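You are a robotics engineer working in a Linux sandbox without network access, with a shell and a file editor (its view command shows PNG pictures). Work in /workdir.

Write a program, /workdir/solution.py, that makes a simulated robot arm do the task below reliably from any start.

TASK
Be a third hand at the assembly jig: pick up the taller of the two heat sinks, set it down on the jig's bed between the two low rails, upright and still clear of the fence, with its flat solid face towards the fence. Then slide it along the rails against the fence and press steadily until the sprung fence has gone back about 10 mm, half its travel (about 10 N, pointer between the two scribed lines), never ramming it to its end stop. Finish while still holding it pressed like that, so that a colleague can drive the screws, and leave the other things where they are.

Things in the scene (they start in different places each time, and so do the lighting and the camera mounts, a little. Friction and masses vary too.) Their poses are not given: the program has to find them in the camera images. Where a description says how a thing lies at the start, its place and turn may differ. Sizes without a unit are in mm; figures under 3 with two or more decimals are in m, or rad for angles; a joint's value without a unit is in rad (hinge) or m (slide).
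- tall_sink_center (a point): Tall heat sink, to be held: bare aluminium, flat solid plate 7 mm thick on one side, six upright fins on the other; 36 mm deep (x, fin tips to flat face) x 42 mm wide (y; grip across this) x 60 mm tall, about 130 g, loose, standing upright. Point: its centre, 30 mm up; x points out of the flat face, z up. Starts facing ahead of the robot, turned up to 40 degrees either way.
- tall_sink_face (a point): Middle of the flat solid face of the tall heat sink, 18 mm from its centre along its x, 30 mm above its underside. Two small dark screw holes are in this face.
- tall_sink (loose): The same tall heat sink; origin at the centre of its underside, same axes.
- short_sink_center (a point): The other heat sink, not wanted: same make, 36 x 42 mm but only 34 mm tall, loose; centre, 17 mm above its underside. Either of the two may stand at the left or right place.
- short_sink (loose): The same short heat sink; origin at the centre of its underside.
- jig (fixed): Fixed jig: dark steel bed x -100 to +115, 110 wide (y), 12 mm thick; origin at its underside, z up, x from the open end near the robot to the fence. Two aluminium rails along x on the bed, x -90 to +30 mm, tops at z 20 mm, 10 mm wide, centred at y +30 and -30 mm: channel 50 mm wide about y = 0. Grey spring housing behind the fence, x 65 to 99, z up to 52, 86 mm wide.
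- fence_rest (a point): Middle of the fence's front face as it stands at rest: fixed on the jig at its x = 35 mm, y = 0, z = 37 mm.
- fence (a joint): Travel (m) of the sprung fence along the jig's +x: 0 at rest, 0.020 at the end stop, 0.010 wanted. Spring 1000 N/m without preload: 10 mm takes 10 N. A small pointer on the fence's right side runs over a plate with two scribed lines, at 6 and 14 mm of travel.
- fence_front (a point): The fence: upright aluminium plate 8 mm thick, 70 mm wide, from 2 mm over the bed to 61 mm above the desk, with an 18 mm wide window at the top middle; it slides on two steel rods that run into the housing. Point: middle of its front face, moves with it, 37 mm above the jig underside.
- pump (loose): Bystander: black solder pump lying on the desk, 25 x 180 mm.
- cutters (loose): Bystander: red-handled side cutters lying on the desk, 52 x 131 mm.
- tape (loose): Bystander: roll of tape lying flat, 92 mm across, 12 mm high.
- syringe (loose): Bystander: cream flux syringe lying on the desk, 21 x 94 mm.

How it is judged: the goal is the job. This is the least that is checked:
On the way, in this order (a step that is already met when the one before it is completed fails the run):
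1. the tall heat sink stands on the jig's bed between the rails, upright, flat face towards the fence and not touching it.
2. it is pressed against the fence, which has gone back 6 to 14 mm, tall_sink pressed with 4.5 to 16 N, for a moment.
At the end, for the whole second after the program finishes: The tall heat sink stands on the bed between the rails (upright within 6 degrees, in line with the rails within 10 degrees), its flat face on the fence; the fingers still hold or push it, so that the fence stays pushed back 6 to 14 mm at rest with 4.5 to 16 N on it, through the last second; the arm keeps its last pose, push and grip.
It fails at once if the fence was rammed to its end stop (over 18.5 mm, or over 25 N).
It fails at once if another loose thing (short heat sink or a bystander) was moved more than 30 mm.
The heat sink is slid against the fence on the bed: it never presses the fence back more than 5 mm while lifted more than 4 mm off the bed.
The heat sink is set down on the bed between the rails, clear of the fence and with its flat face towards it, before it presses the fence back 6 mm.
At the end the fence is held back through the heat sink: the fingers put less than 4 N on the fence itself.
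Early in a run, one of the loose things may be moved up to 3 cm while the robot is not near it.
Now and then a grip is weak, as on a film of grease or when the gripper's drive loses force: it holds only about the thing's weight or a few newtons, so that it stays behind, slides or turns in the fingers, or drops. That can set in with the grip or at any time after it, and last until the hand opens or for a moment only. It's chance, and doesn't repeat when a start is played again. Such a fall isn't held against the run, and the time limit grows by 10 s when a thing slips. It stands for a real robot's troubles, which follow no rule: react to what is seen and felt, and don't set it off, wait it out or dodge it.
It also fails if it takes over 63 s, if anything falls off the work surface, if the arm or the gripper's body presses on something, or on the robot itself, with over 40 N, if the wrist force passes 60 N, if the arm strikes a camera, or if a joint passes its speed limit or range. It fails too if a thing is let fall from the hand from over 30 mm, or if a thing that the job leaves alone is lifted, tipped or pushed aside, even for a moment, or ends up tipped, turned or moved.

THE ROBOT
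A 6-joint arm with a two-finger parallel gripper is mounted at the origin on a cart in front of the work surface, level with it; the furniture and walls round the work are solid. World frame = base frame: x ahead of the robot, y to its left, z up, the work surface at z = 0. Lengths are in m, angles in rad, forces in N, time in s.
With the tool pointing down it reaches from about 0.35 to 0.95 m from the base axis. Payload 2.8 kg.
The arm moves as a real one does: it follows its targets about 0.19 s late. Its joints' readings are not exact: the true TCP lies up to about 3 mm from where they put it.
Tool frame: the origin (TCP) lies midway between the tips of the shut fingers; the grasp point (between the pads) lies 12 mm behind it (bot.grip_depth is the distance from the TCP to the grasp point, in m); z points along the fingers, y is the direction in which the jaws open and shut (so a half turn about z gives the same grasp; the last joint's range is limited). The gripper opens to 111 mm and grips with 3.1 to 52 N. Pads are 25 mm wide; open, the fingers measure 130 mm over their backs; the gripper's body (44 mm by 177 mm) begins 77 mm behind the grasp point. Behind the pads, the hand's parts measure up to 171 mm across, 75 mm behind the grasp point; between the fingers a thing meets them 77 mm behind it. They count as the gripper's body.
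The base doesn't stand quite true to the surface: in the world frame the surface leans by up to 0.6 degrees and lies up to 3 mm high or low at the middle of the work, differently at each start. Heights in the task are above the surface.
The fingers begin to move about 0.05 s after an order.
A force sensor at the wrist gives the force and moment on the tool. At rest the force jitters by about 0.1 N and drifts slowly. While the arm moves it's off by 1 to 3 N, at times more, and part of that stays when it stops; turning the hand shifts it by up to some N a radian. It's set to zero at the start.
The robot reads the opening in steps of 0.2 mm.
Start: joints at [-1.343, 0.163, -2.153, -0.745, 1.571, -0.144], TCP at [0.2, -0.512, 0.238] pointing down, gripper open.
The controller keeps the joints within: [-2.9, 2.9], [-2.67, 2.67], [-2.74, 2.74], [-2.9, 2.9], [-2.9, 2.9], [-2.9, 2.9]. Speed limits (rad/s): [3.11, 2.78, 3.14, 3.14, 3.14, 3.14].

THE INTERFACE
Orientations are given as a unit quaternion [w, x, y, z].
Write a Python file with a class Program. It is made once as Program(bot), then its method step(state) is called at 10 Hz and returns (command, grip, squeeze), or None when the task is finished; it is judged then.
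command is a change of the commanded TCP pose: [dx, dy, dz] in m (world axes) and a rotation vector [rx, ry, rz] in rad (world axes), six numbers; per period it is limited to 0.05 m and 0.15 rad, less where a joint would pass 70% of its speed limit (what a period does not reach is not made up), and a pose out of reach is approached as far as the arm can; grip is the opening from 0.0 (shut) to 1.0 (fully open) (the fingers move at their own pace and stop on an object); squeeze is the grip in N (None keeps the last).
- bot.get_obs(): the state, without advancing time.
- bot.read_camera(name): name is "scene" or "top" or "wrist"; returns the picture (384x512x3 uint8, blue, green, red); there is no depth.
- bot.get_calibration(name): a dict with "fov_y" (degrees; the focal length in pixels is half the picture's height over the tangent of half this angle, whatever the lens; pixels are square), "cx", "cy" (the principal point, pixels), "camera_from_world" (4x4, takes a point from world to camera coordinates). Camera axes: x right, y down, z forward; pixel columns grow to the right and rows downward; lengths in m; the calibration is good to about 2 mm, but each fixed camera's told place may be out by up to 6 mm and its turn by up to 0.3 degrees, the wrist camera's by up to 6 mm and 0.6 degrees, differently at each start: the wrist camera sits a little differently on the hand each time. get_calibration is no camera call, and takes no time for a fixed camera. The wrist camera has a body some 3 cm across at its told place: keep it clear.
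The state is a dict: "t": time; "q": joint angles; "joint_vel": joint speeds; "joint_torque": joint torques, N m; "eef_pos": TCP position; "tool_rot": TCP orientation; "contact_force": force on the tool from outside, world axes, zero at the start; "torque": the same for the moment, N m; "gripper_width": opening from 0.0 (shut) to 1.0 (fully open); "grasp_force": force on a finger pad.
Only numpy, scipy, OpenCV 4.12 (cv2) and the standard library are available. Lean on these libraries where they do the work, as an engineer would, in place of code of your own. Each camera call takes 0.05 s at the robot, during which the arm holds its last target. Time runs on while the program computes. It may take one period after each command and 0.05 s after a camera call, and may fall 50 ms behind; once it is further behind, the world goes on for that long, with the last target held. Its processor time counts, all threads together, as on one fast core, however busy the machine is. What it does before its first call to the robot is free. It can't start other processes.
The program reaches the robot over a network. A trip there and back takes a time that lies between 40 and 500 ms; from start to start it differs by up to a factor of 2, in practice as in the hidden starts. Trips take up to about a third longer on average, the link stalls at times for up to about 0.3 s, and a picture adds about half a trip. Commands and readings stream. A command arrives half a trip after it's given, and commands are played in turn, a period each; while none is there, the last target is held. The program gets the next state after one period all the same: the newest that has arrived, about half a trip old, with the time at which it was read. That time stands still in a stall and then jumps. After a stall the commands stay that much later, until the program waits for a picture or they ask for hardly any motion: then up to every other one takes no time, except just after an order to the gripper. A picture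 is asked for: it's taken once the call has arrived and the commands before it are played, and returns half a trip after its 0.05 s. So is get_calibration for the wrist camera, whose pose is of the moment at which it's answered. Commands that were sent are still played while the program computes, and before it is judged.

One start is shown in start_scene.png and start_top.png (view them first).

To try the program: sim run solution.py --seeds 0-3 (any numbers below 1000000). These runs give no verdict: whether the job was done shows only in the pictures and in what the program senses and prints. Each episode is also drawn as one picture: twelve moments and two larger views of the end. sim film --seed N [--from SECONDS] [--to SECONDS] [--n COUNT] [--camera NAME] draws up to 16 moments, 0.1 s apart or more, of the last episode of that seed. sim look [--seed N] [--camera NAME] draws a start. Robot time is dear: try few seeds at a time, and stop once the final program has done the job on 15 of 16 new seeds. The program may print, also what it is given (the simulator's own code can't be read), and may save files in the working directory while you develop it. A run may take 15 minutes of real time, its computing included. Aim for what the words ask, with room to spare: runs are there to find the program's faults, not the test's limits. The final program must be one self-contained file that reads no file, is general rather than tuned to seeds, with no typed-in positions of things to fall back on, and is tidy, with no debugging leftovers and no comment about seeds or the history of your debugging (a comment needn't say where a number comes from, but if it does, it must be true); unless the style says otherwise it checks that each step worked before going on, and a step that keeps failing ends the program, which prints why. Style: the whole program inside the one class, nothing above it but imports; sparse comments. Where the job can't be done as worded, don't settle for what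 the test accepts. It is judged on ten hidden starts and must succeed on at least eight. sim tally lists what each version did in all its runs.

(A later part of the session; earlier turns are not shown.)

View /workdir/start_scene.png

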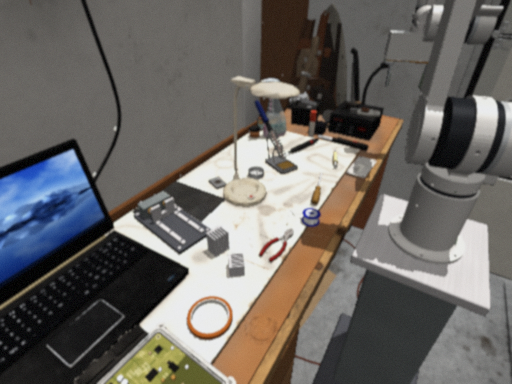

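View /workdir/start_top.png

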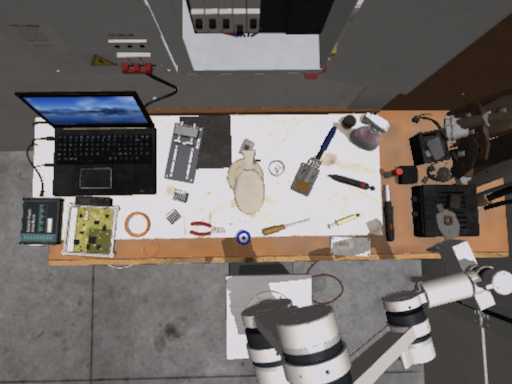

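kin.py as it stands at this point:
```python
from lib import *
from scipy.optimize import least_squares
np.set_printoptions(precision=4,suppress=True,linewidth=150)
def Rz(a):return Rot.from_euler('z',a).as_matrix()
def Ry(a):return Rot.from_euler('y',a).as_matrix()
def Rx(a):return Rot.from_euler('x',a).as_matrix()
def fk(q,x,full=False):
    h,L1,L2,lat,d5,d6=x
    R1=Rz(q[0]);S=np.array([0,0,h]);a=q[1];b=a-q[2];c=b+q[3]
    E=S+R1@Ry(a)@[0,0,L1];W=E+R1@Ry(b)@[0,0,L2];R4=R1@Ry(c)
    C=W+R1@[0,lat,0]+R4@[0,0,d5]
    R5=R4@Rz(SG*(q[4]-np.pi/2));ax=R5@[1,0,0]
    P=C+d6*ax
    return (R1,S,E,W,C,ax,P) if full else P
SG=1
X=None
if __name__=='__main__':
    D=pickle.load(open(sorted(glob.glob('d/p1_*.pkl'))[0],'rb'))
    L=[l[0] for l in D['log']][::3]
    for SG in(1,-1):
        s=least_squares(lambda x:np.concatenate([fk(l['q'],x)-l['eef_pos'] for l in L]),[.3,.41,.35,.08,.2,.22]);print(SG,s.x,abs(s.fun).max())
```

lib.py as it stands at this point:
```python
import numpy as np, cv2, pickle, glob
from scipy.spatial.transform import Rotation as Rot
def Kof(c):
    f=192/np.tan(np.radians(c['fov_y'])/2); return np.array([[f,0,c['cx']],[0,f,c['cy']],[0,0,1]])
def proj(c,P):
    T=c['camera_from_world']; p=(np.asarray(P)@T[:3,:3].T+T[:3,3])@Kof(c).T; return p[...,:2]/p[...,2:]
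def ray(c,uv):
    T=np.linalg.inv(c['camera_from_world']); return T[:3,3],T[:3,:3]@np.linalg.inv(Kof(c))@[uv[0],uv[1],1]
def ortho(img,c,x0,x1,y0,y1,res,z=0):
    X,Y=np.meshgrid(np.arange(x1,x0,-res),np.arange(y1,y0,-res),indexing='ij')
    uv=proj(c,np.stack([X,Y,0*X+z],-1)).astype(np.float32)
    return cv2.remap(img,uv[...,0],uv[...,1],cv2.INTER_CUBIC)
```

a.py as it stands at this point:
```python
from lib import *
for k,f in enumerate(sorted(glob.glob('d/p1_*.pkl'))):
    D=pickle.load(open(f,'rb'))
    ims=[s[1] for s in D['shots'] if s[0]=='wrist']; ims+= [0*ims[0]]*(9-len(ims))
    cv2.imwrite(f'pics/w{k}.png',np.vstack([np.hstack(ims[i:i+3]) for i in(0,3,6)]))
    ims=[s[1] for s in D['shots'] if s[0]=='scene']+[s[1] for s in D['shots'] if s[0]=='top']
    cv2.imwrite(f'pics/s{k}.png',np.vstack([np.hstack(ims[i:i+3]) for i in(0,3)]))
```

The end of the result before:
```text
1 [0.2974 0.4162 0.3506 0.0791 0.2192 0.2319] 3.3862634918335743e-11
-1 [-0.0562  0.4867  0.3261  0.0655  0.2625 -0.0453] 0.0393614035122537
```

```bash
cd /workdir; cat > geo.py <<'E'
from kin import *
X=[0.2974,0.4162,0.3506,0.0791,0.2192,0.2319]
def cyl(a,b,r,n=24,m=2,caps=False):
    a=np.array(a,float);b=np.array(b,float);d=(b-a)/np.linalg.norm(b-a);u=np.cross(d,[.3,.5,.81]);u/=np.linalg.norm(u);v=np.cross(d,u)
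    t=np.linspace(0,2*np.pi,n);ring=np.outer(np.cos(t),u)+np.outer(np.sin(t),v)
    return np.array([a+(b-a)*s+r*ring for s in np.linspace(0,1,m)])
def parts(q):
    R1,S,E,W,C,ax,P=fk(q,X,True);y=R1[:,1]
    return dict(j4=(W-.065*y,W+.115*y,.048),fore=(W+.03*y,E+.03*y,.04),link=(W+.079*y,C,.036),j6=(C-.06*ax,C+.07*ax,.036),
      elb=(E-.09*y,E+.17*y,.07),sh=(S-.07*y,S+.16*y,.075),base=([0,0,0],[0,0,.25],.068))
LC=np.array([.4375,.068,.334]);LA=np.array([.064,.045,.018])
if __name__=='__main__':
    D=pickle.load(open(sorted(glob.glob('d/p1_*.pkl'))[0],'rb'))
    out=[]
    for n,im,c,st in D['shots']:
        if n=='wrist':continue
        k=2.4;x0,y0=(190,0) if n=='scene' else (100,114)
        im=cv2.resize(im[y0:y0+270,x0:x0+(320 if n=='scene' else 240)],None,fx=k,fy=k,interpolation=cv2.INTER_CUBIC)
        for a,b,r in parts(st['q']).values():
            for ring in cyl(a,b,r): cv2.polylines(im,[((proj(c,ring)-[x0,y0]+.5)*k).astype(np.int32)],0,(0,0,255))
        t=np.linspace(0,6.3,40)
        for ring in (np.c_[np.cos(t),np.sin(t),0*t],np.c_[np.cos(t),0*t,np.sin(t)]):cv2.polylines(im,[((proj(c,LC+LA*ring)-[x0,y0]+.5)*k).astype(np.int32)],0,(0,200,0))
        out.append(im)
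    cv2.imwrite('pics/o.png',np.vstack([np.hstack(out[i:i+2]) for i in (0,2,4)]))
E
python3 geo.py
```

View /workdir/pics/o.png

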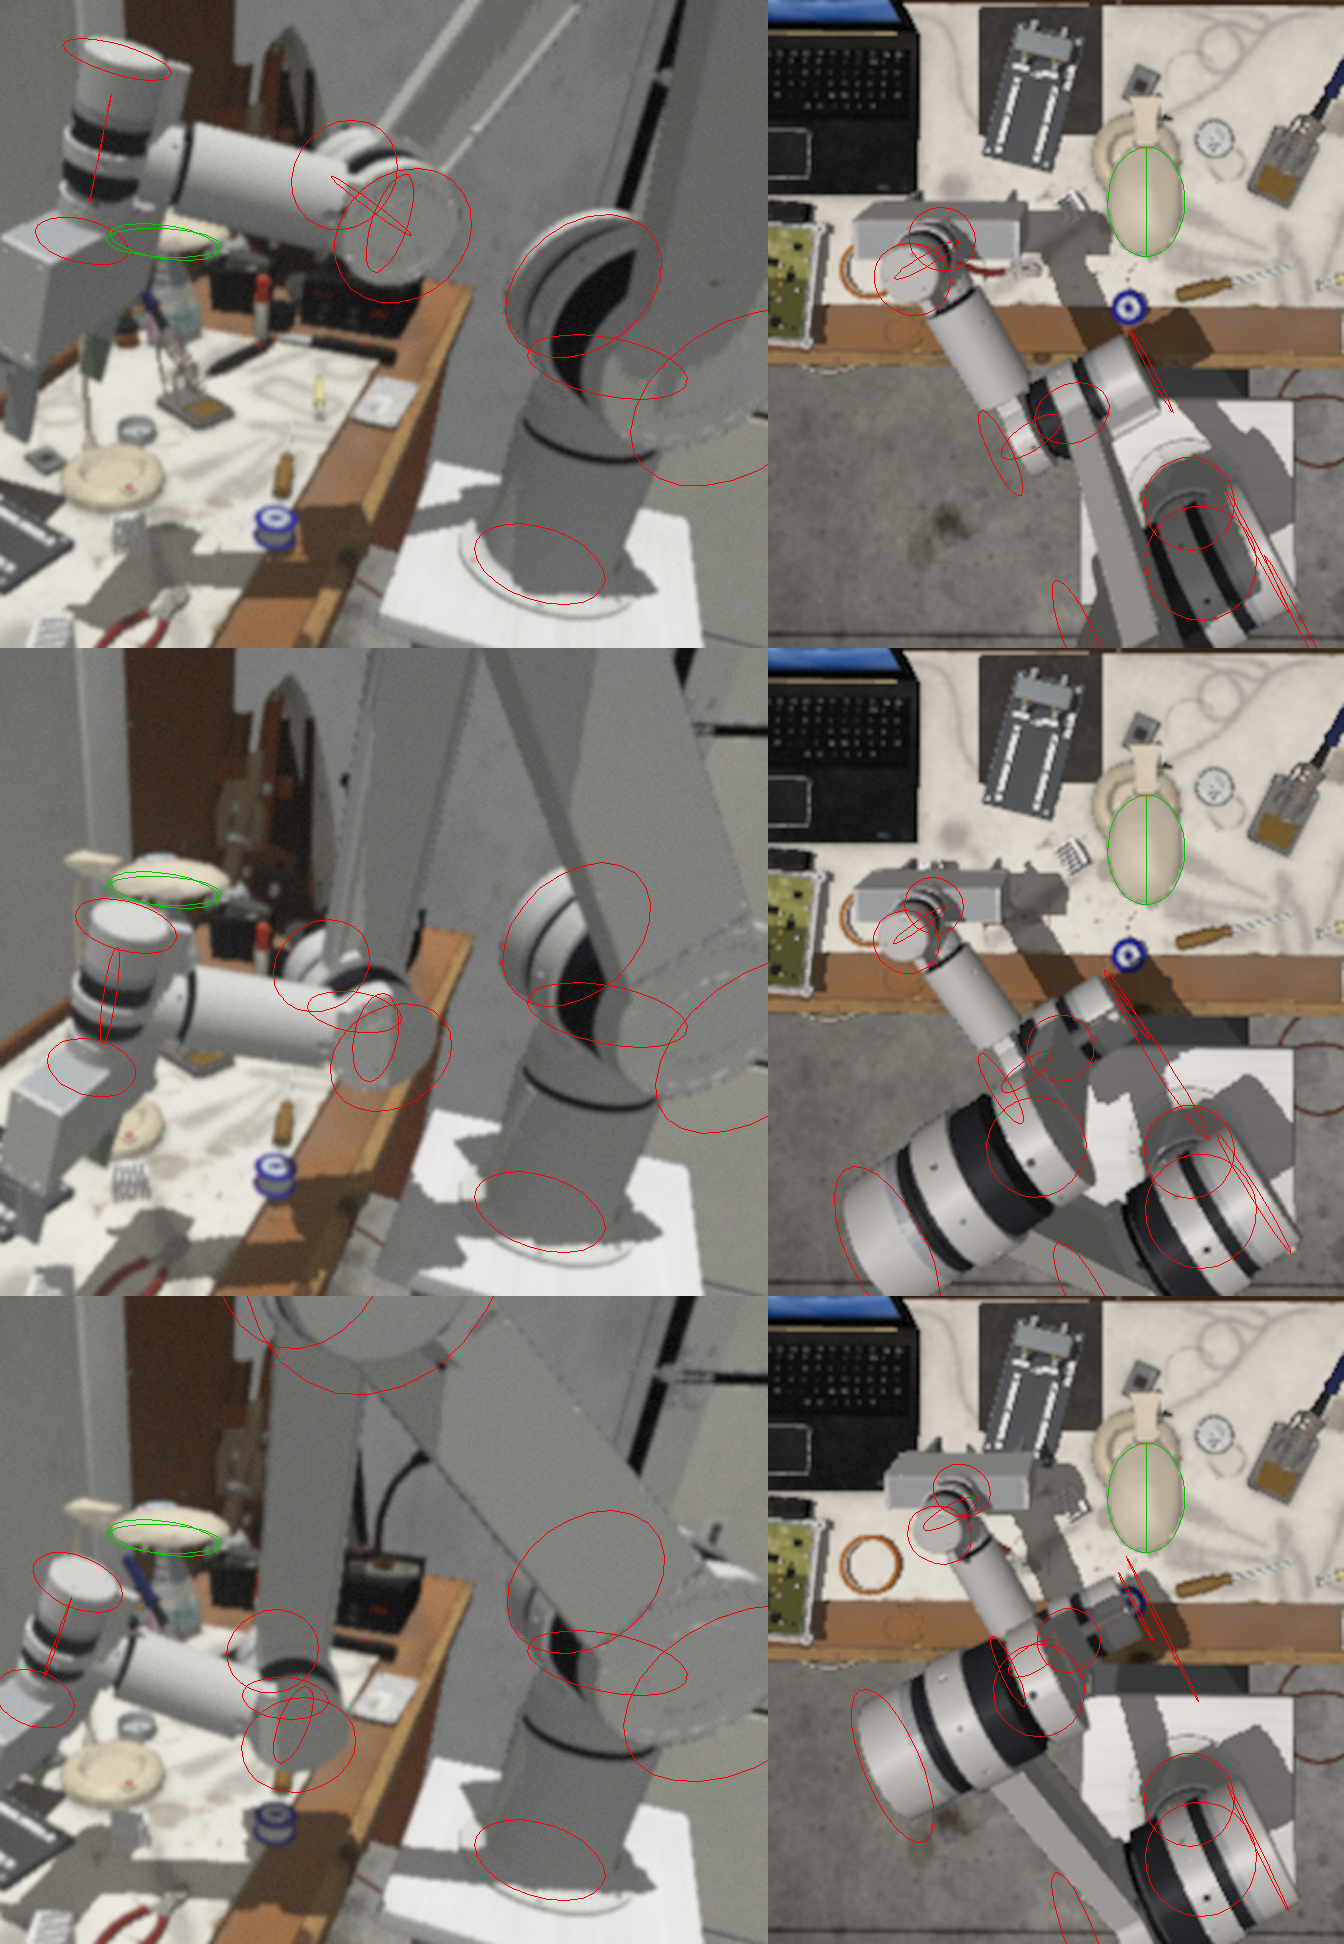

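```bash
cd /workdir; cat > clr.py <<'E'
from geo import *
from scipy.spatial import cKDTree
import itertools
def ik(p,yaw,tilt):
    ax=Rz(yaw)@Ry(-tilt)@[0,0,-1.];C=np.array(p)-X[5]*ax
    q1=np.arctan2(C[1],C[0])-np.arcsin(X[3]/np.hypot(*C[:2]));a=Rz(-q1)@ax;c=np.arctan2(-a[2],a[0]);q5=np.pi/2+np.arcsin(a[1])
    w=Rz(-q1)@C-Ry(c)@[0,0,X[4]]-[0,0,X[0]];d=np.hypot(w[0],w[2])
    e=np.arccos((d*d-X[1]**2-X[2]**2)/(2*X[1]*X[2]));q2=np.arctan2(w[0],w[2])-np.arctan2(X[2]*np.sin(e),X[1]+X[2]*np.cos(e))
    return np.array([q1,q2,-e,c-q2-e,q5,0])
g=np.random.default_rng(0).normal(size=(1500,3));g/=np.linalg.norm(g,axis=1)[:,None]
LAMP=np.vstack([g*[.064,.046,.02]+[.4375,.068,.338],cyl([.49,.066,.345],[.57,.066,.345],.022,12,8).reshape(-1,3),cyl([.57,.07,0],[.56,.066,.345],.008,8,30).reshape(-1,3),cyl([.524,.078,0],[.524,.078,.025],.068,40,3).reshape(-1,3)])
def dcyl(P,a,b,r):
    a=np.array(a,float);b=np.array(b,float);L=np.linalg.norm(b-a);d=(b-a)/L;s=(P-a)@d;rad=np.linalg.norm(P-a-np.outer(s,d),axis=1)-r;axl=abs(s-L/2)-L/2
    return np.min(np.where((rad<0)&(axl<0),np.maximum(rad,axl),np.hypot(np.maximum(rad,0),np.maximum(axl,0))))
def clear_q(q,yaw=None):
    R1,S,E,W,C,ax,P=fk(q,X,True);y=R1[:,1]
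    pt=dict(j4=(W-.062*y,W+.1*y,.046),fore=(W+.035*y,E+.035*y,.045),link=(W+.079*y,C,.036),j6=(C-.065*ax,C+.07*ax,.036),elb=(E-.01*y,E+.17*y,.072))
    if yaw is not None:
        ty=Rz(yaw)[:,1];pt['hand']=(P-.125*ax-.089*ty,P-.125*ax+.089*ty,.043)
    l=min((dcyl(LAMP,*v),k) for k,v in pt.items())
    J=cyl(*pt['j4'],24,8).reshape(-1,3)
    s=min(dcyl(J,[0,0,0],[0,0,.25],.07),dcyl(J,S-.07*y,S+.16*y,.078))
    return l[0],l[1],s,q[2],J[:,2].min()
def clear(p,yaw,tilt): return clear_q(ik(p,yaw,tilt),yaw)
if __name__=='__main__':
  print(clear([.52,.28,.14],0,0),clear([.55,.28,.14],0,0))
  for name,xs,ys,zs,yw in (('jig',(.5,.55,.6,.66),(.21,.26,.33),(.025,.05),(-.35,0,.35)),('jighi',(.48,.52,.56),(.21,.26,.33),(.1,),(-.35,0,.35)),('sink',(.33,.4,.48),(.14,.2,.3,.42),(.015,.05),(-.7,0,.7)),('sinkhi',(.33,.4,.48),(.14,.2,.3,.42),(.1,.14),(-.7,0,.7))):
    for t in(-.15,0,.1,.15,.2,.3):
        r=[(clear([x,y,z],w,t),(x,y,z,w)) for x,y,z,w in itertools.product(xs,ys,zs,yw)]
        a=min(r,key=lambda r:r[0][0]);b=min(r,key=lambda r:r[0][2])
        print(name,t,'lamp %.3f'%a[0][0],a[0][1],a[1],'self %.3f'%b[0][2],b[1],'q3 %.2f'%min(i[0][3] for i in r),'z %.3f'%min(i[0][4] for i in r))
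E
python3 clr.py
for s in $(seq 10 33); do sim look --seed $s --camera top; done | tail -2
```

```text
(np.float64(-0.00862752298417234), 'j4', np.float64(0.24960145099160586), np.float64(-2.137129496727423), np.float64(0.3259287992917045)) (np.float64(-0.01901071286994208), 'j4', np.float64(0.27588589973063127), np.float64(-2.0564899847720453), np.float64(0.32591995329529616))
jig -0.15 lamp -0.044 fore (0.66, 0.21, 0.025, -0.35) self 0.222 (0.5, 0.21, 0.05, -0.35) q3 -2.22 z 0.232
jig 0 lamp -0.039 fore (0.66, 0.21, 0.025, -0.35) self 0.194 (0.5, 0.21, 0.05, -0.35) q3 -2.30 z 0.211
jig 0.1 lamp -0.039 fore (0.66, 0.21, 0.05, 0.35) self 0.174 (0.5, 0.21, 0.05, 0.35) q3 -2.36 z 0.188
jig 0.15 lamp -0.036 fore (0.66, 0.21, 0.05, 0.35) self 0.166 (0.5, 0.21, 0.05, 0.35) q3 -2.39 z 0.176
jig 0.2 lamp -0.033 fore (0.66, 0.21, 0.05, 0.35) self 0.159 (0.5, 0.21, 0.05, 0.35) q3 -2.41 z 0.163
jig 0.3 lamp -0.029 fore (0.66, 0.21, 0.025, 0.35) self 0.142 (0.5, 0.21, 0.025, 0.35) q3 -2.43 z 0.136
jighi -0.15 lamp -0.042 j4 (0.56, 0.21, 0.1, -0.35) self 0.208 (0.48, 0.21, 0.1, -0.35) q3 -2.26 z 0.307
jighi 0 lamp -0.040 j4 (0.56, 0.21, 0.1, -0.35) self 0.177 (0.48, 0.21, 0.1, -0.35) q3 -2.35 z 0.286
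jighi 0.1 lamp -0.022 j4 (0.56, 0.26, 0.1, -0.35) self 0.153 (0.48, 0.21, 0.1, 0.35) q3 -2.42 z 0.263
jighi 0.15 lamp -0.013 j4 (0.56, 0.26, 0.1, -0.35) self 0.142 (0.48, 0.21, 0.1, 0.35) q3 -2.45 z 0.251
jighi 0.2 lamp -0.003 j4 (0.56, 0.26, 0.1, -0.35) self 0.133 (0.48, 0.21, 0.1, 0.35) q3 -2.48 z 0.238
jighi 0.3 lamp 0.021 j4 (0.56, 0.26, 0.1, -0.35) self 0.119 (0.48, 0.21, 0.1, 0.35) q3 -2.52 z 0.211
sink -0.15 lamp -0.019 j6 (0.4, 0.14, 0.05, -0.7) self 0.025 (0.33, 0.14, 0.05, -0.7) q3 -2.79 z 0.205
sink 0 lamp -0.004 j6 (0.4, 0.14, 0.05, -0.7) self 0.008 (0.33, 0.14, 0.05, -0.7) q3 -2.84 z 0.201
sink 0.1 lamp -0.017 j6 (0.48, 0.14, 0.05, 0.7) self -0.010 (0.33, 0.14, 0.05, 0.7) q3 -2.90 z 0.178
sink 0.15 lamp -0.043 elb (0.33, 0.14, 0.015, 0.7) self -0.017 (0.33, 0.14, 0.015, 0.7) q3 -2.92 z 0.166
sink 0.2 lamp -0.072 elb (0.33, 0.14, 0.015, 0.7) self -0.027 (0.33, 0.14, 0.015, 0.7) q3 -2.93 z 0.153
sink 0.3 lamp -0.030 elb (0.33, 0.14, 0.05, 0.7) self -0.045 (0.33, 0.14, 0.015, 0.7) q3 -2.93 z 0.126
sinkhi -0.15 lamp -0.036 link (0.48, 0.14, 0.1, -0.7) self 0.035 (0.33, 0.14, 0.1, -0.7) q3 -2.76 z 0.290
sinkhi 0 lamp -0.016 link (0.48, 0.14, 0.1, -0.7) self 0.011 (0.33, 0.14, 0.1, -0.7) q3 -2.83 z 0.286
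sinkhi 0.1 lamp -0.025 link (0.48, 0.14, 0.1, 0.7) self -0.014 (0.33, 0.14, 0.1, 0.7) q3 -2.91 z 0.263
sinkhi 0.15 lamp -0.032 j6 (0.48, 0.14, 0.1, 0.7) self -0.025 (0.33, 0.14, 0.1, 0.7) q3 -2.95 z 0.251
sinkhi 0.2 lamp -0.035 j6 (0.48, 0.14, 0.14, 0.7) self -0.035 (0.33, 0.14, 0.1, 0.7) q3 -2.99 z 0.238
sinkhi 0.3 lamp -0.070 elb (0.33, 0.14, 0.1, 0.7) self -0.052 (0.33, 0.14, 0.14, 0.7) q3 -3.07 z 0.211
picture: /workdir/pics/look_27.png
picture: /workdir/pics/look_28.png
```

```bash
cd /workdir; for s in $(seq 34 57); do sim look --seed $s --camera top; done | tail -1; cat > a.py <<'E'
from lib import *
D=pickle.load(open(sorted(glob.glob('d/s_*.pkl'))[0],'rb'));ref,c=D['top']
g=lambda i:cv2.GaussianBlur(cv2.cvtColor(i,cv2.COLOR_BGR2GRAY).astype(np.float32),(0,0),1.5)
m=np.zeros((384,512),np.uint8);m[115:262,40:420]=1
out=[]
for k in range(5,53):
    im=cv2.imread(f'pics/look_{k}.png')
    sh,_=cv2.phaseCorrelate(g(ref),g(im));W=np.float32([[1,0,sh[0]],[0,1,sh[1]]])
    _,W=cv2.findTransformECC(g(ref),g(im),W,cv2.MOTION_AFFINE,(3,100,1e-5),m)
    im=cv2.warpAffine(im,W,(512,384),flags=cv2.INTER_CUBIC|cv2.WARP_INVERSE_MAP)
    cv2.imwrite(f'd/reg_{k+5}.png',im)
    o=ortho(im,c,.3,.8,.08,.48,.002,.02)[:250,:200].copy()
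    for x in(.4,.5,.6,.7):cv2.line(o,(0,int((.8-x)/.002)),(8,int((.8-x)/.002)),(0,0,255))
    for y in(.2,.3,.4):cv2.line(o,(int((.48-y)/.002),0),(int((.48-y)/.002),8),(0,0,255))
    cv2.putText(o,str(k+5),(2,25),0,.5,(0,255,255));out.append(o)
cv2.imwrite('pics/o.png',np.vstack([np.hstack(out[i:i+8]) for i in range(0,48,8)]))
E
python3 a.py
```

View /workdir/pics/o.png

```text
picture: /workdir/pics/look_52.png
```

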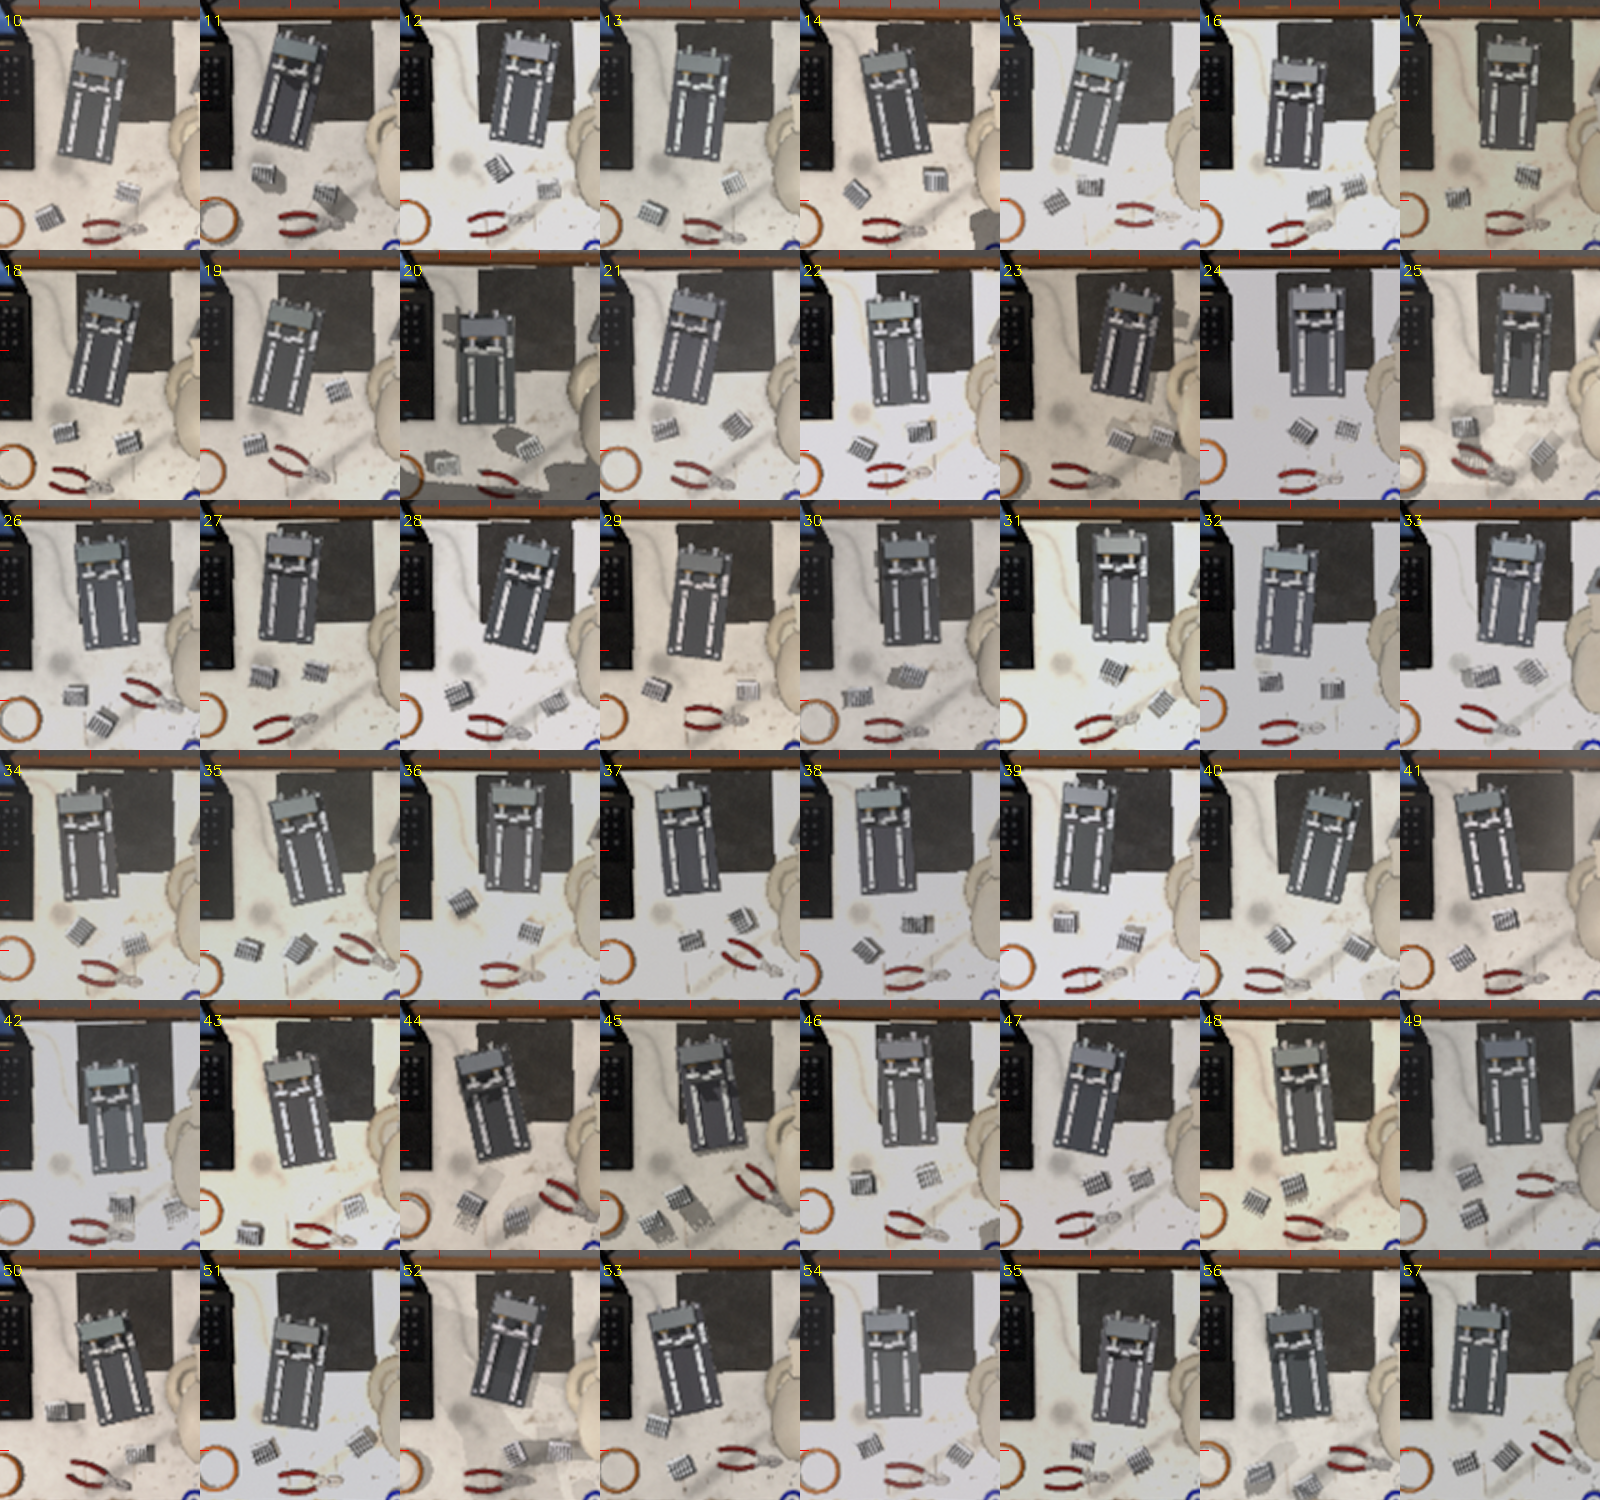

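```bash
cd /workdir; cat > a.py <<'E'
from geo import *
out=[]
for f in sorted(glob.glob('d/p1_*.pkl')):
  D=pickle.load(open(f,'rb'));row=[]
  S_=[s for s in D['shots'] if s[0]!='wrist']
  for (n,im,c,st),(x0,y0) in zip([S_[1],S_[0],S_[4]],[(180,234),(300,0),(240,30)]):
    k=4 if n=='top' else 3.5;w=150 if n=='top' else 172
    im=cv2.resize(im[y0:y0+w,x0:x0+w],None,fx=k,fy=k,interpolation=cv2.INTER_CUBIC)[:600,:600].copy()
    R1,S,E,W,C,ax,P=fk(st['q'],X,True);y=R1[:,1];d=(E-W)/np.linalg.norm(E-W);u=np.cross(y,d)
    for lat,col in((0.0,(0,0,255)),(0.025,(0,255,0))):
        pts=np.array([W+.04*u,E+.055*u,E-.055*u,W-.04*u])+lat*y
        cv2.polylines(im,[((proj(c,pts)-[x0,y0]+.5)*k).astype(np.int32)],1,col)
    for ring in cyl(W-.058*y,W+.095*y,.043): cv2.polylines(im,[((proj(c,ring)-[x0,y0]+.5)*k).astype(np.int32)],0,(255,0,0))
    row.append(im)
  out.append(np.hstack(row))
cv2.imwrite('pics/o.png',np.vstack(out))
E
python3 a.py
```

View /workdir/pics/o.png

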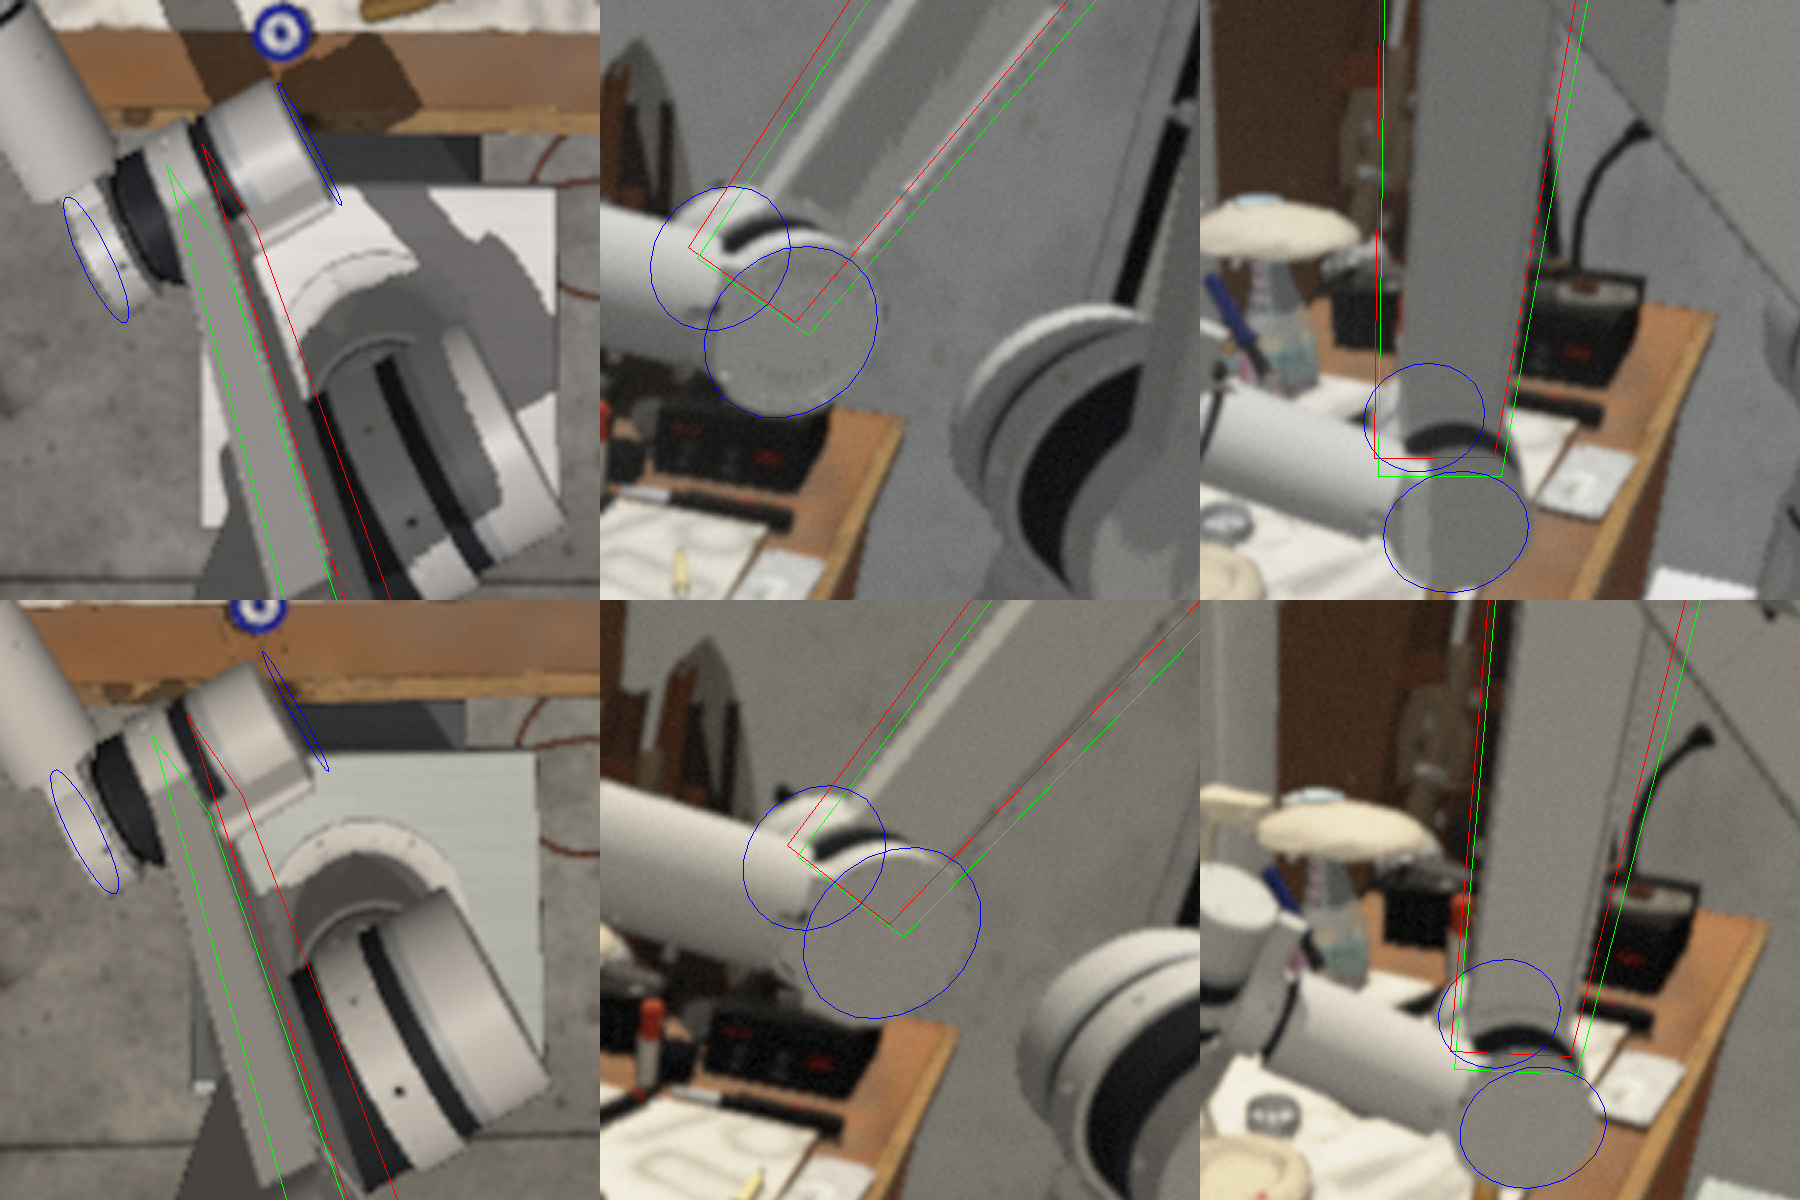

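```bash
cd /workdir; python3 - <<'E'
s=open('clr.py').read()
s=s.replace("j4=(W-.062*y,W+.1*y,.046),fore=(W+.035*y,E+.035*y,.045)","j4=(W-.057*y,W+.096*y,.043)").replace("elb=(E-.01*y,E+.17*y,.072)","elb=(E+.0*y,E+.17*y,.07)").replace("j6=(C-.065*ax,C+.07*ax,.036)","j6=(C-.062*ax,C+.07*ax,.033)").replace("C,.036)","C,.034)")
s=s.replace("    J=cyl","""    d=(E-W)/X[2];u=np.cross(y,d);Q=LAMP-W;s_=Q@d
    e=np.c_[abs(s_-X[2]/2)-X[2]/2,abs(Q@u)-(.035+.011*s_/X[2]),abs(Q@y-.02)-.013]
    l=min(l,(np.min(np.linalg.norm(np.maximum(e,0),axis=1)+np.minimum(e.max(1),0)),'fore'))
    J=cyl""")
s=s[:s.index("if __name__")]
open('clr.py','w').write(s)
E
cat > a.py <<'E'
from clr import *
T=(-.3,-.15,0,.15,.3,.45,.6,.7)
print(T)
for x,y,w in itertools.product((.59,.62),(.23,.25,.27,.31),(-.26,0,.26)):
    print(x,y,w,'\t',' '.join('%4.0f%s'%(1e3*min(r)[0],min(r)[1][0]) for r in ([clear([x+s*np.cos(w),y+s*np.sin(w),z],w,t) for s,z in((.03,.027),(-.03,.027),(-.06,.045))] for t in T)))
T=(-.4,-.3,-.15,0,.15,.3,.45)
print(T)
for x,y,w in itertools.product((.33,.37,.42,.5),(.13,.17,.22,.3),(-.7,0,.7)):
    def f(t):
        r=[clear([x,y,z],w,t) for z in(.015,.05,.085)]
        return '%4.0f%-2s/%3.0f/%4.2f'%(1e3*min(r)[0],min(r)[1][:2],1e3*min(i[2] for i in r),2.74+min(i[3] for i in r))
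    print(x,y,w,'\t',' |'.join(f(t) for t in T))
E
python3 a.py
```

```text
(-0.3, -0.15, 0, 0.15, 0.3, 0.45, 0.6, 0.7)
0.59 0.23 -0.26 	  -43j  -21j   -9f    3f   17f   28f   39f   45e
0.59 0.23 0 	  -42j  -23j   -4f    3f   11f   17f   21f   19e
0.59 0.23 0.26 	  -42j  -24j    1f    2f    5f    4f    1f   -9e
0.59 0.25 -0.26 	  -41j  -20j    4f   16f   29f   41f   53f   60e
0.59 0.25 0 	  -42j  -23j    8f   15f   23f   29f   36f   35e
0.59 0.25 0.26 	  -43j  -25j   13f   14f   16f   17f   15f    9e
0.59 0.27 -0.26 	  -35j  -17j    9j   28f   41f   54f   67f   73e
0.59 0.27 0 	  -37j  -21j   10j   27f   35f   43f   50f   49e
0.59 0.27 0.26 	  -36j  -23j   11j   27f   29f   30f   30f   25e
0.59 0.31 -0.26 	  -15j   -3j   18j   50j   66f   79f   90j   81j
0.59 0.31 0 	  -14j   -7j   14j   51j   60f   69f   76j   66j
0.59 0.31 0.26 	  -12j  -11j   10j   51j   54f   56f   59f   54e
0.62 0.23 -0.26 	  -41j  -26j  -13f   -3f    9f   20f   32f   39e
0.62 0.23 0 	  -42j  -29j   -9f   -4f    3f    9f   14f   14e
0.62 0.23 0.26 	  -42j  -30j   -4f   -4f   -3f   -3f   -5f  -11e
0.62 0.25 -0.26 	  -41j  -24j   -1f   10f   21f   34f   46f   51j
0.62 0.25 0 	  -42j  -27j    4f    9f   15f   22f   28f   28e
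0.62 0.25 0.26 	  -42j  -29j    5j    8f    9f    9f    9f    2e
0.62 0.27 -0.26 	  -34j  -20j    3j   22f   34f   47f   59f   53j
0.62 0.27 0 	  -35j  -23j    2j   22f   28f   35f   42f   42e
0.62 0.27 0.26 	  -34j  -26j    3j   21f   22f   23f   23f   19e
0.62 0.31 -0.26 	  -13j   -7j   12j   43j   59f   71f   73j   62j
0.62 0.31 0 	  -12j  -11j    7j   43j   53f   61f   58j   45j
0.62 0.31 0.26 	  -11j  -15j    4j   42j   47f   49f   49j   33j
(-0.4, -0.3, -0.15, 0, 0.15, 0.3, 0.45)
0.33 0.13 -0.7 	  -27j6/ 69/0.07 | -31j6/ 50/0.01 |  -6j6/ 25/-0.06 |  32j6/  7/-0.11 |  15el/ -9/-0.16 |  24el/-16/-0.19 |  61el/-17/-0.18
0.33 0.13 0 	  -17j6/110/0.19 | -13j6/ 81/0.10 |   2j6/ 42/-0.01 |  32j6/  7/-0.11 | -39el/-23/-0.21 | -32el/-40/-0.24 |  56el/-57/-0.17
0.33 0.13 0.7 	   51li/109/0.18 |  40j6/ 81/0.10 |  30j6/ 42/-0.01 |  32j6/  7/-0.11 | -51el/-25/-0.22 | -34el/-45/-0.29 |  54el/-61/-0.25
0.33 0.17 -0.7 	  -29j6/ 76/0.09 | -17j6/ 60/0.04 |  18j6/ 39/-0.02 |  60j6/ 23/-0.06 |  81el/ 11/-0.10 |  75el/  5/-0.12 | 106el/  6/-0.12
0.33 0.17 0 	   23j6/124/0.22 |  26j6/ 95/0.14 |  37j6/ 58/0.04 |  60j6/ 23/-0.06 |  16el/ -5/-0.15 |  25el/-21/-0.19 |  41el/-37/-0.14
0.33 0.17 0.7 	   76ha/129/0.24 |  77li/100/0.16 |  65j6/ 60/0.04 |  60j6/ 23/-0.06 |  -4el/ -9/-0.16 | -42el/-30/-0.22 |  29el/-52/-0.19
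0.33 0.22 -0.7 	    4j6/ 91/0.13 |  28j6/ 78/0.09 |  61j6/ 61/0.04 | 101j6/ 49/0.01 | 132fo/ 41/-0.01 | 143fo/ 36/-0.03 | 163fo/ 36/-0.02
0.33 0.22 0 	   68j4/144/0.28 |  75j6/117/0.21 |  83j6/ 81/0.10 |  99ha/ 49/0.01 |  96el/ 22/-0.07 |  86el/  9/-0.10 | 105el/ -6/-0.08
0.33 0.22 0.7 	   62j4/157/0.32 |  86j4/127/0.24 |  96ha/ 86/0.12 |  92ha/ 49/0.01 |  69el/ 16/-0.08 |  26el/ -4/-0.14 |   8el/-27/-0.12
0.33 0.3 -0.7 	   82j6/125/0.23 |  95j4/116/0.20 | 110j4/105/0.17 | 124j4/ 99/0.16 | 138j4/ 96/0.15 | 153j4/ 95/0.14 | 169j4/ 98/0.15
0.33 0.3 0 	   46j4/185/0.40 |  67j4/161/0.33 |  96j4/128/0.24 | 124j4/ 99/0.16 | 152j4/ 76/0.09 | 164ha/ 61/0.05 | 177ha/ 51/0.05
0.33 0.3 0.7 	   76j4/208/0.47 |  81j4/178/0.38 |  99j4/137/0.26 | 124j4/ 99/0.16 | 141ha/ 67/0.06 | 116el/ 47/0.01 | 106el/ 26/0.01
0.37 0.13 -0.7 	  -29j6/109/0.18 | -31j6/ 90/0.13 | -32j6/ 64/0.06 |   4j6/ 45/-0.00 |  41j6/ 28/-0.05 |  32el/ 20/-0.08 |  42el/ 17/-0.08
0.37 0.13 0 	  -14li/149/0.30 | -16j6/120/0.22 | -13j6/ 81/0.10 |   4j6/ 45/-0.00 |  30j6/ 14/-0.09 | -42el/ -3/-0.13 | -34el/-22/-0.10
0.37 0.13 0.7 	   38li/145/0.29 |  30li/118/0.21 |  13j6/ 79/0.10 |   4j6/ 45/-0.00 |   9j6/ 13/-0.09 | -68el/ -6/-0.16 | -60el/-29/-0.16
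0.37 0.17 -0.7 	  -30j6/115/0.20 | -26j6/ 99/0.15 |   0j6/ 77/0.09 |  38j6/ 60/0.04 |  73j6/ 46/0.00 |  87fo/ 38/-0.02 |  90el/ 38/-0.02
0.37 0.17 0 	   17li/161/0.33 |  22li/133/0.25 |  25j6/ 95/0.14 |  38j6/ 60/0.04 |  59j6/ 30/-0.04 |   9el/ 14/-0.08 |  22el/ -3/-0.06
0.37 0.17 0.7 	   47j4/164/0.34 |  64li/135/0.26 |  52j6/ 96/0.15 |  38j6/ 60/0.04 |  35j6/ 28/-0.05 | -37el/  8/-0.11 | -66el/-15/-0.11
0.37 0.22 -0.7 	    4j6/129/0.24 |  21j6/115/0.20 |  49j6/ 97/0.15 |  85j6/ 84/0.11 | 116li/ 74/0.08 | 131fo/ 67/0.06 | 145fo/ 66/0.06
0.37 0.22 0 	   33j4/181/0.39 |  58j4/153/0.31 |  74li/117/0.20 |  85j6/ 84/0.11 |  92ha/ 56/0.03 |  70el/ 41/-0.01 |  82el/ 25/-0.00
0.37 0.22 0.7 	   31j4/190/0.42 |  53j4/161/0.33 |  87ha/121/0.22 |  85j6/ 84/0.11 |  74j6/ 51/0.02 |  15el/ 31/-0.04 |  -7el/  8/-0.04
0.37 0.3 -0.7 	   51j4/160/0.33 |  62j4/150/0.30 |  78j4/138/0.27 |  94j4/130/0.24 | 112j4/125/0.23 | 130j4/122/0.22 | 148j4/123/0.22
0.37 0.3 0 	   21j4/219/0.50 |  37j4/194/0.43 |  66j4/160/0.33 |  94j4/130/0.24 | 124j4/105/0.17 | 148ha/ 90/0.13 | 156el/ 78/0.12
0.37 0.3 0.7 	   60j4/238/0.56 |  60j4/209/0.47 |  71j4/167/0.35 |  94j4/130/0.24 | 126j4/ 97/0.15 | 107fo/ 77/0.09 |  85el/ 56/0.08
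0.42 0.13 -0.7 	  -33li/159/0.33 | -34li/140/0.27 | -30j6/114/0.20 | -15j6/ 93/0.14 |  16j6/ 75/0.09 |  49j6/ 65/0.06 |  44el/ 61/0.05
0.42 0.13 0 	  -25li/198/0.44 | -21li/169/0.36 | -15j6/129/0.24 | -15j6/ 93/0.14 |  -3j6/ 62/0.05 |   5fo/ 44/0.00 | -46el/ 25/0.01
0.42 0.13 0.7 	   23j4/192/0.42 |  18li/165/0.34 |   5li/127/0.23 | -15j6/ 93/0.14 | -28j6/ 62/0.05 | -18j6/ 41/-0.01 | -62el/ 21/-0.03
0.42 0.17 -0.7 	  -28li/165/0.34 | -18j6/148/0.29 |  -3j6/125/0.23 |  24j6/106/0.18 |  53li/ 91/0.13 |  83li/ 82/0.11 |  85fo/ 79/0.10
0.42 0.17 0 	    7j4/209/0.47 |  11li/181/0.39 |  18li/142/0.28 |  24j6/106/0.18 |  34j6/ 76/0.09 |  30fo/ 60/0.04 |   3el/ 42/0.05
0.42 0.17 0.7 	    4j4/209/0.47 |  32j4/181/0.39 |  39li/142/0.28 |  24j6/106/0.18 |   6j6/ 75/0.09 |   3j6/ 53/0.02 | -49el/ 33/0.01
0.42 0.22 -0.7 	    7li/177/0.38 |  21li/162/0.34 |  44li/143/0.28 |  70li/128/0.24 |  98li/116/0.20 | 112fo/108/0.18 | 124fo/105/0.17
0.42 0.22 0 	  -12j4/227/0.52 |  14j4/199/0.44 |  51j4/162/0.33 |  70li/128/0.24 |  81j6/ 99/0.16 |  72fo/ 83/0.11 |  58el/ 67/0.10
0.42 0.22 0.7 	   -3j4/233/0.54 |  10j4/204/0.46 |  47j4/165/0.34 |  70li/128/0.24 |  53j6/ 95/0.15 |  42fo/ 74/0.08 | -17el/ 54/0.07
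0.42 0.3 -0.7 	    7j4/206/0.46 |  18j4/194/0.43 |  37j4/180/0.39 |  57j4/170/0.36 |  78j4/163/0.34 |  99j4/158/0.32 | 121j4/157/0.32
0.42 0.3 0 	    1j4/262/0.63 |   8j4/236/0.55 |  30j4/201/0.45 |  57j4/170/0.36 |  89j4/144/0.28 | 123j4/127/0.24 | 136fo/115/0.22
0.42 0.3 0.7 	   43j4/278/0.68 |  40j4/249/0.59 |  40j4/208/0.47 |  57j4/170/0.36 |  89j4/138/0.27 |  92fo/116/0.20 |  66el/ 97/0.18
0.5 0.13 -0.7 	  -33li/239/0.56 | -34li/219/0.50 | -34li/193/0.42 | -15li/171/0.36 |   7li/152/0.31 |  31li/140/0.27 |  38fo/134/0.26
0.5 0.13 0 	  -42j4/277/0.68 | -33j4/247/0.59 | -26li/207/0.47 | -15li/171/0.36 | -14j6/139/0.27 | -16j6/120/0.21 | -10fo/102/0.20
0.5 0.13 0.7 	  -42j4/268/0.65 | -24j4/241/0.57 |  -8ha/204/0.46 | -15li/171/0.36 | -31j6/141/0.27 | -30j6/118/0.21 | -31j6/101/0.18
0.5 0.17 -0.7 	  -33li/244/0.58 | -31li/226/0.52 | -10li/202/0.45 |  13li/182/0.39 |  38li/166/0.35 |  57fo/154/0.31 |  61fo/149/0.30
0.5 0.17 0 	  -43j4/286/0.71 | -42j4/258/0.62 |  -2j4/218/0.50 |  13li/182/0.39 |  22li/152/0.31 |  24j6/132/0.25 |   5fo/116/0.24
0.5 0.17 0.7 	  -42j4/282/0.69 | -37j4/255/0.61 |  -2j4/217/0.50 |  13li/182/0.39 |  -1j6/151/0.31 | -27j6/129/0.24 | -29j6/111/0.21
0.5 0.22 -0.7 	  -32j4/254/0.61 | -21j4/239/0.56 |  -3j4/218/0.50 |  16j4/201/0.45 |  35j4/187/0.41 |  57j4/177/0.38 |  82j4/172/0.36
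0.5 0.22 0 	  -41j4/302/0.75 | -41j4/274/0.67 | -20j4/235/0.55 |  16j4/201/0.45 |  55fo/171/0.36 |  52fo/152/0.31 |  43fo/137/0.29
0.5 0.22 0.7 	  -28j4/304/0.76 | -31j4/276/0.67 | -19j4/237/0.55 |  16j4/201/0.45 |  43li/169/0.36 |  21j6/147/0.29 |  -2j6/128/0.26
0.5 0.3 -0.7 	  -40j4/279/0.68 | -32j4/267/0.65 | -14j4/251/0.60 |   6j4/238/0.56 |  31j4/228/0.53 |  56j4/221/0.51 |  82j4/217/0.50
0.5 0.3 0 	  -18j4/333/0.86 | -14j4/307/0.77 |  -6j4/270/0.66 |   6j4/238/0.56 |  36j4/210/0.48 |  75j4/191/0.42 | 101ha/179/0.40
0.5 0.3 0.7 	   21j4/344/0.89 |  16j4/315/0.80 |  10j4/275/0.67 |   6j4/238/0.56 |  32j4/206/0.46 |  63fo/183/0.40 |  48fo/165/0.36
```

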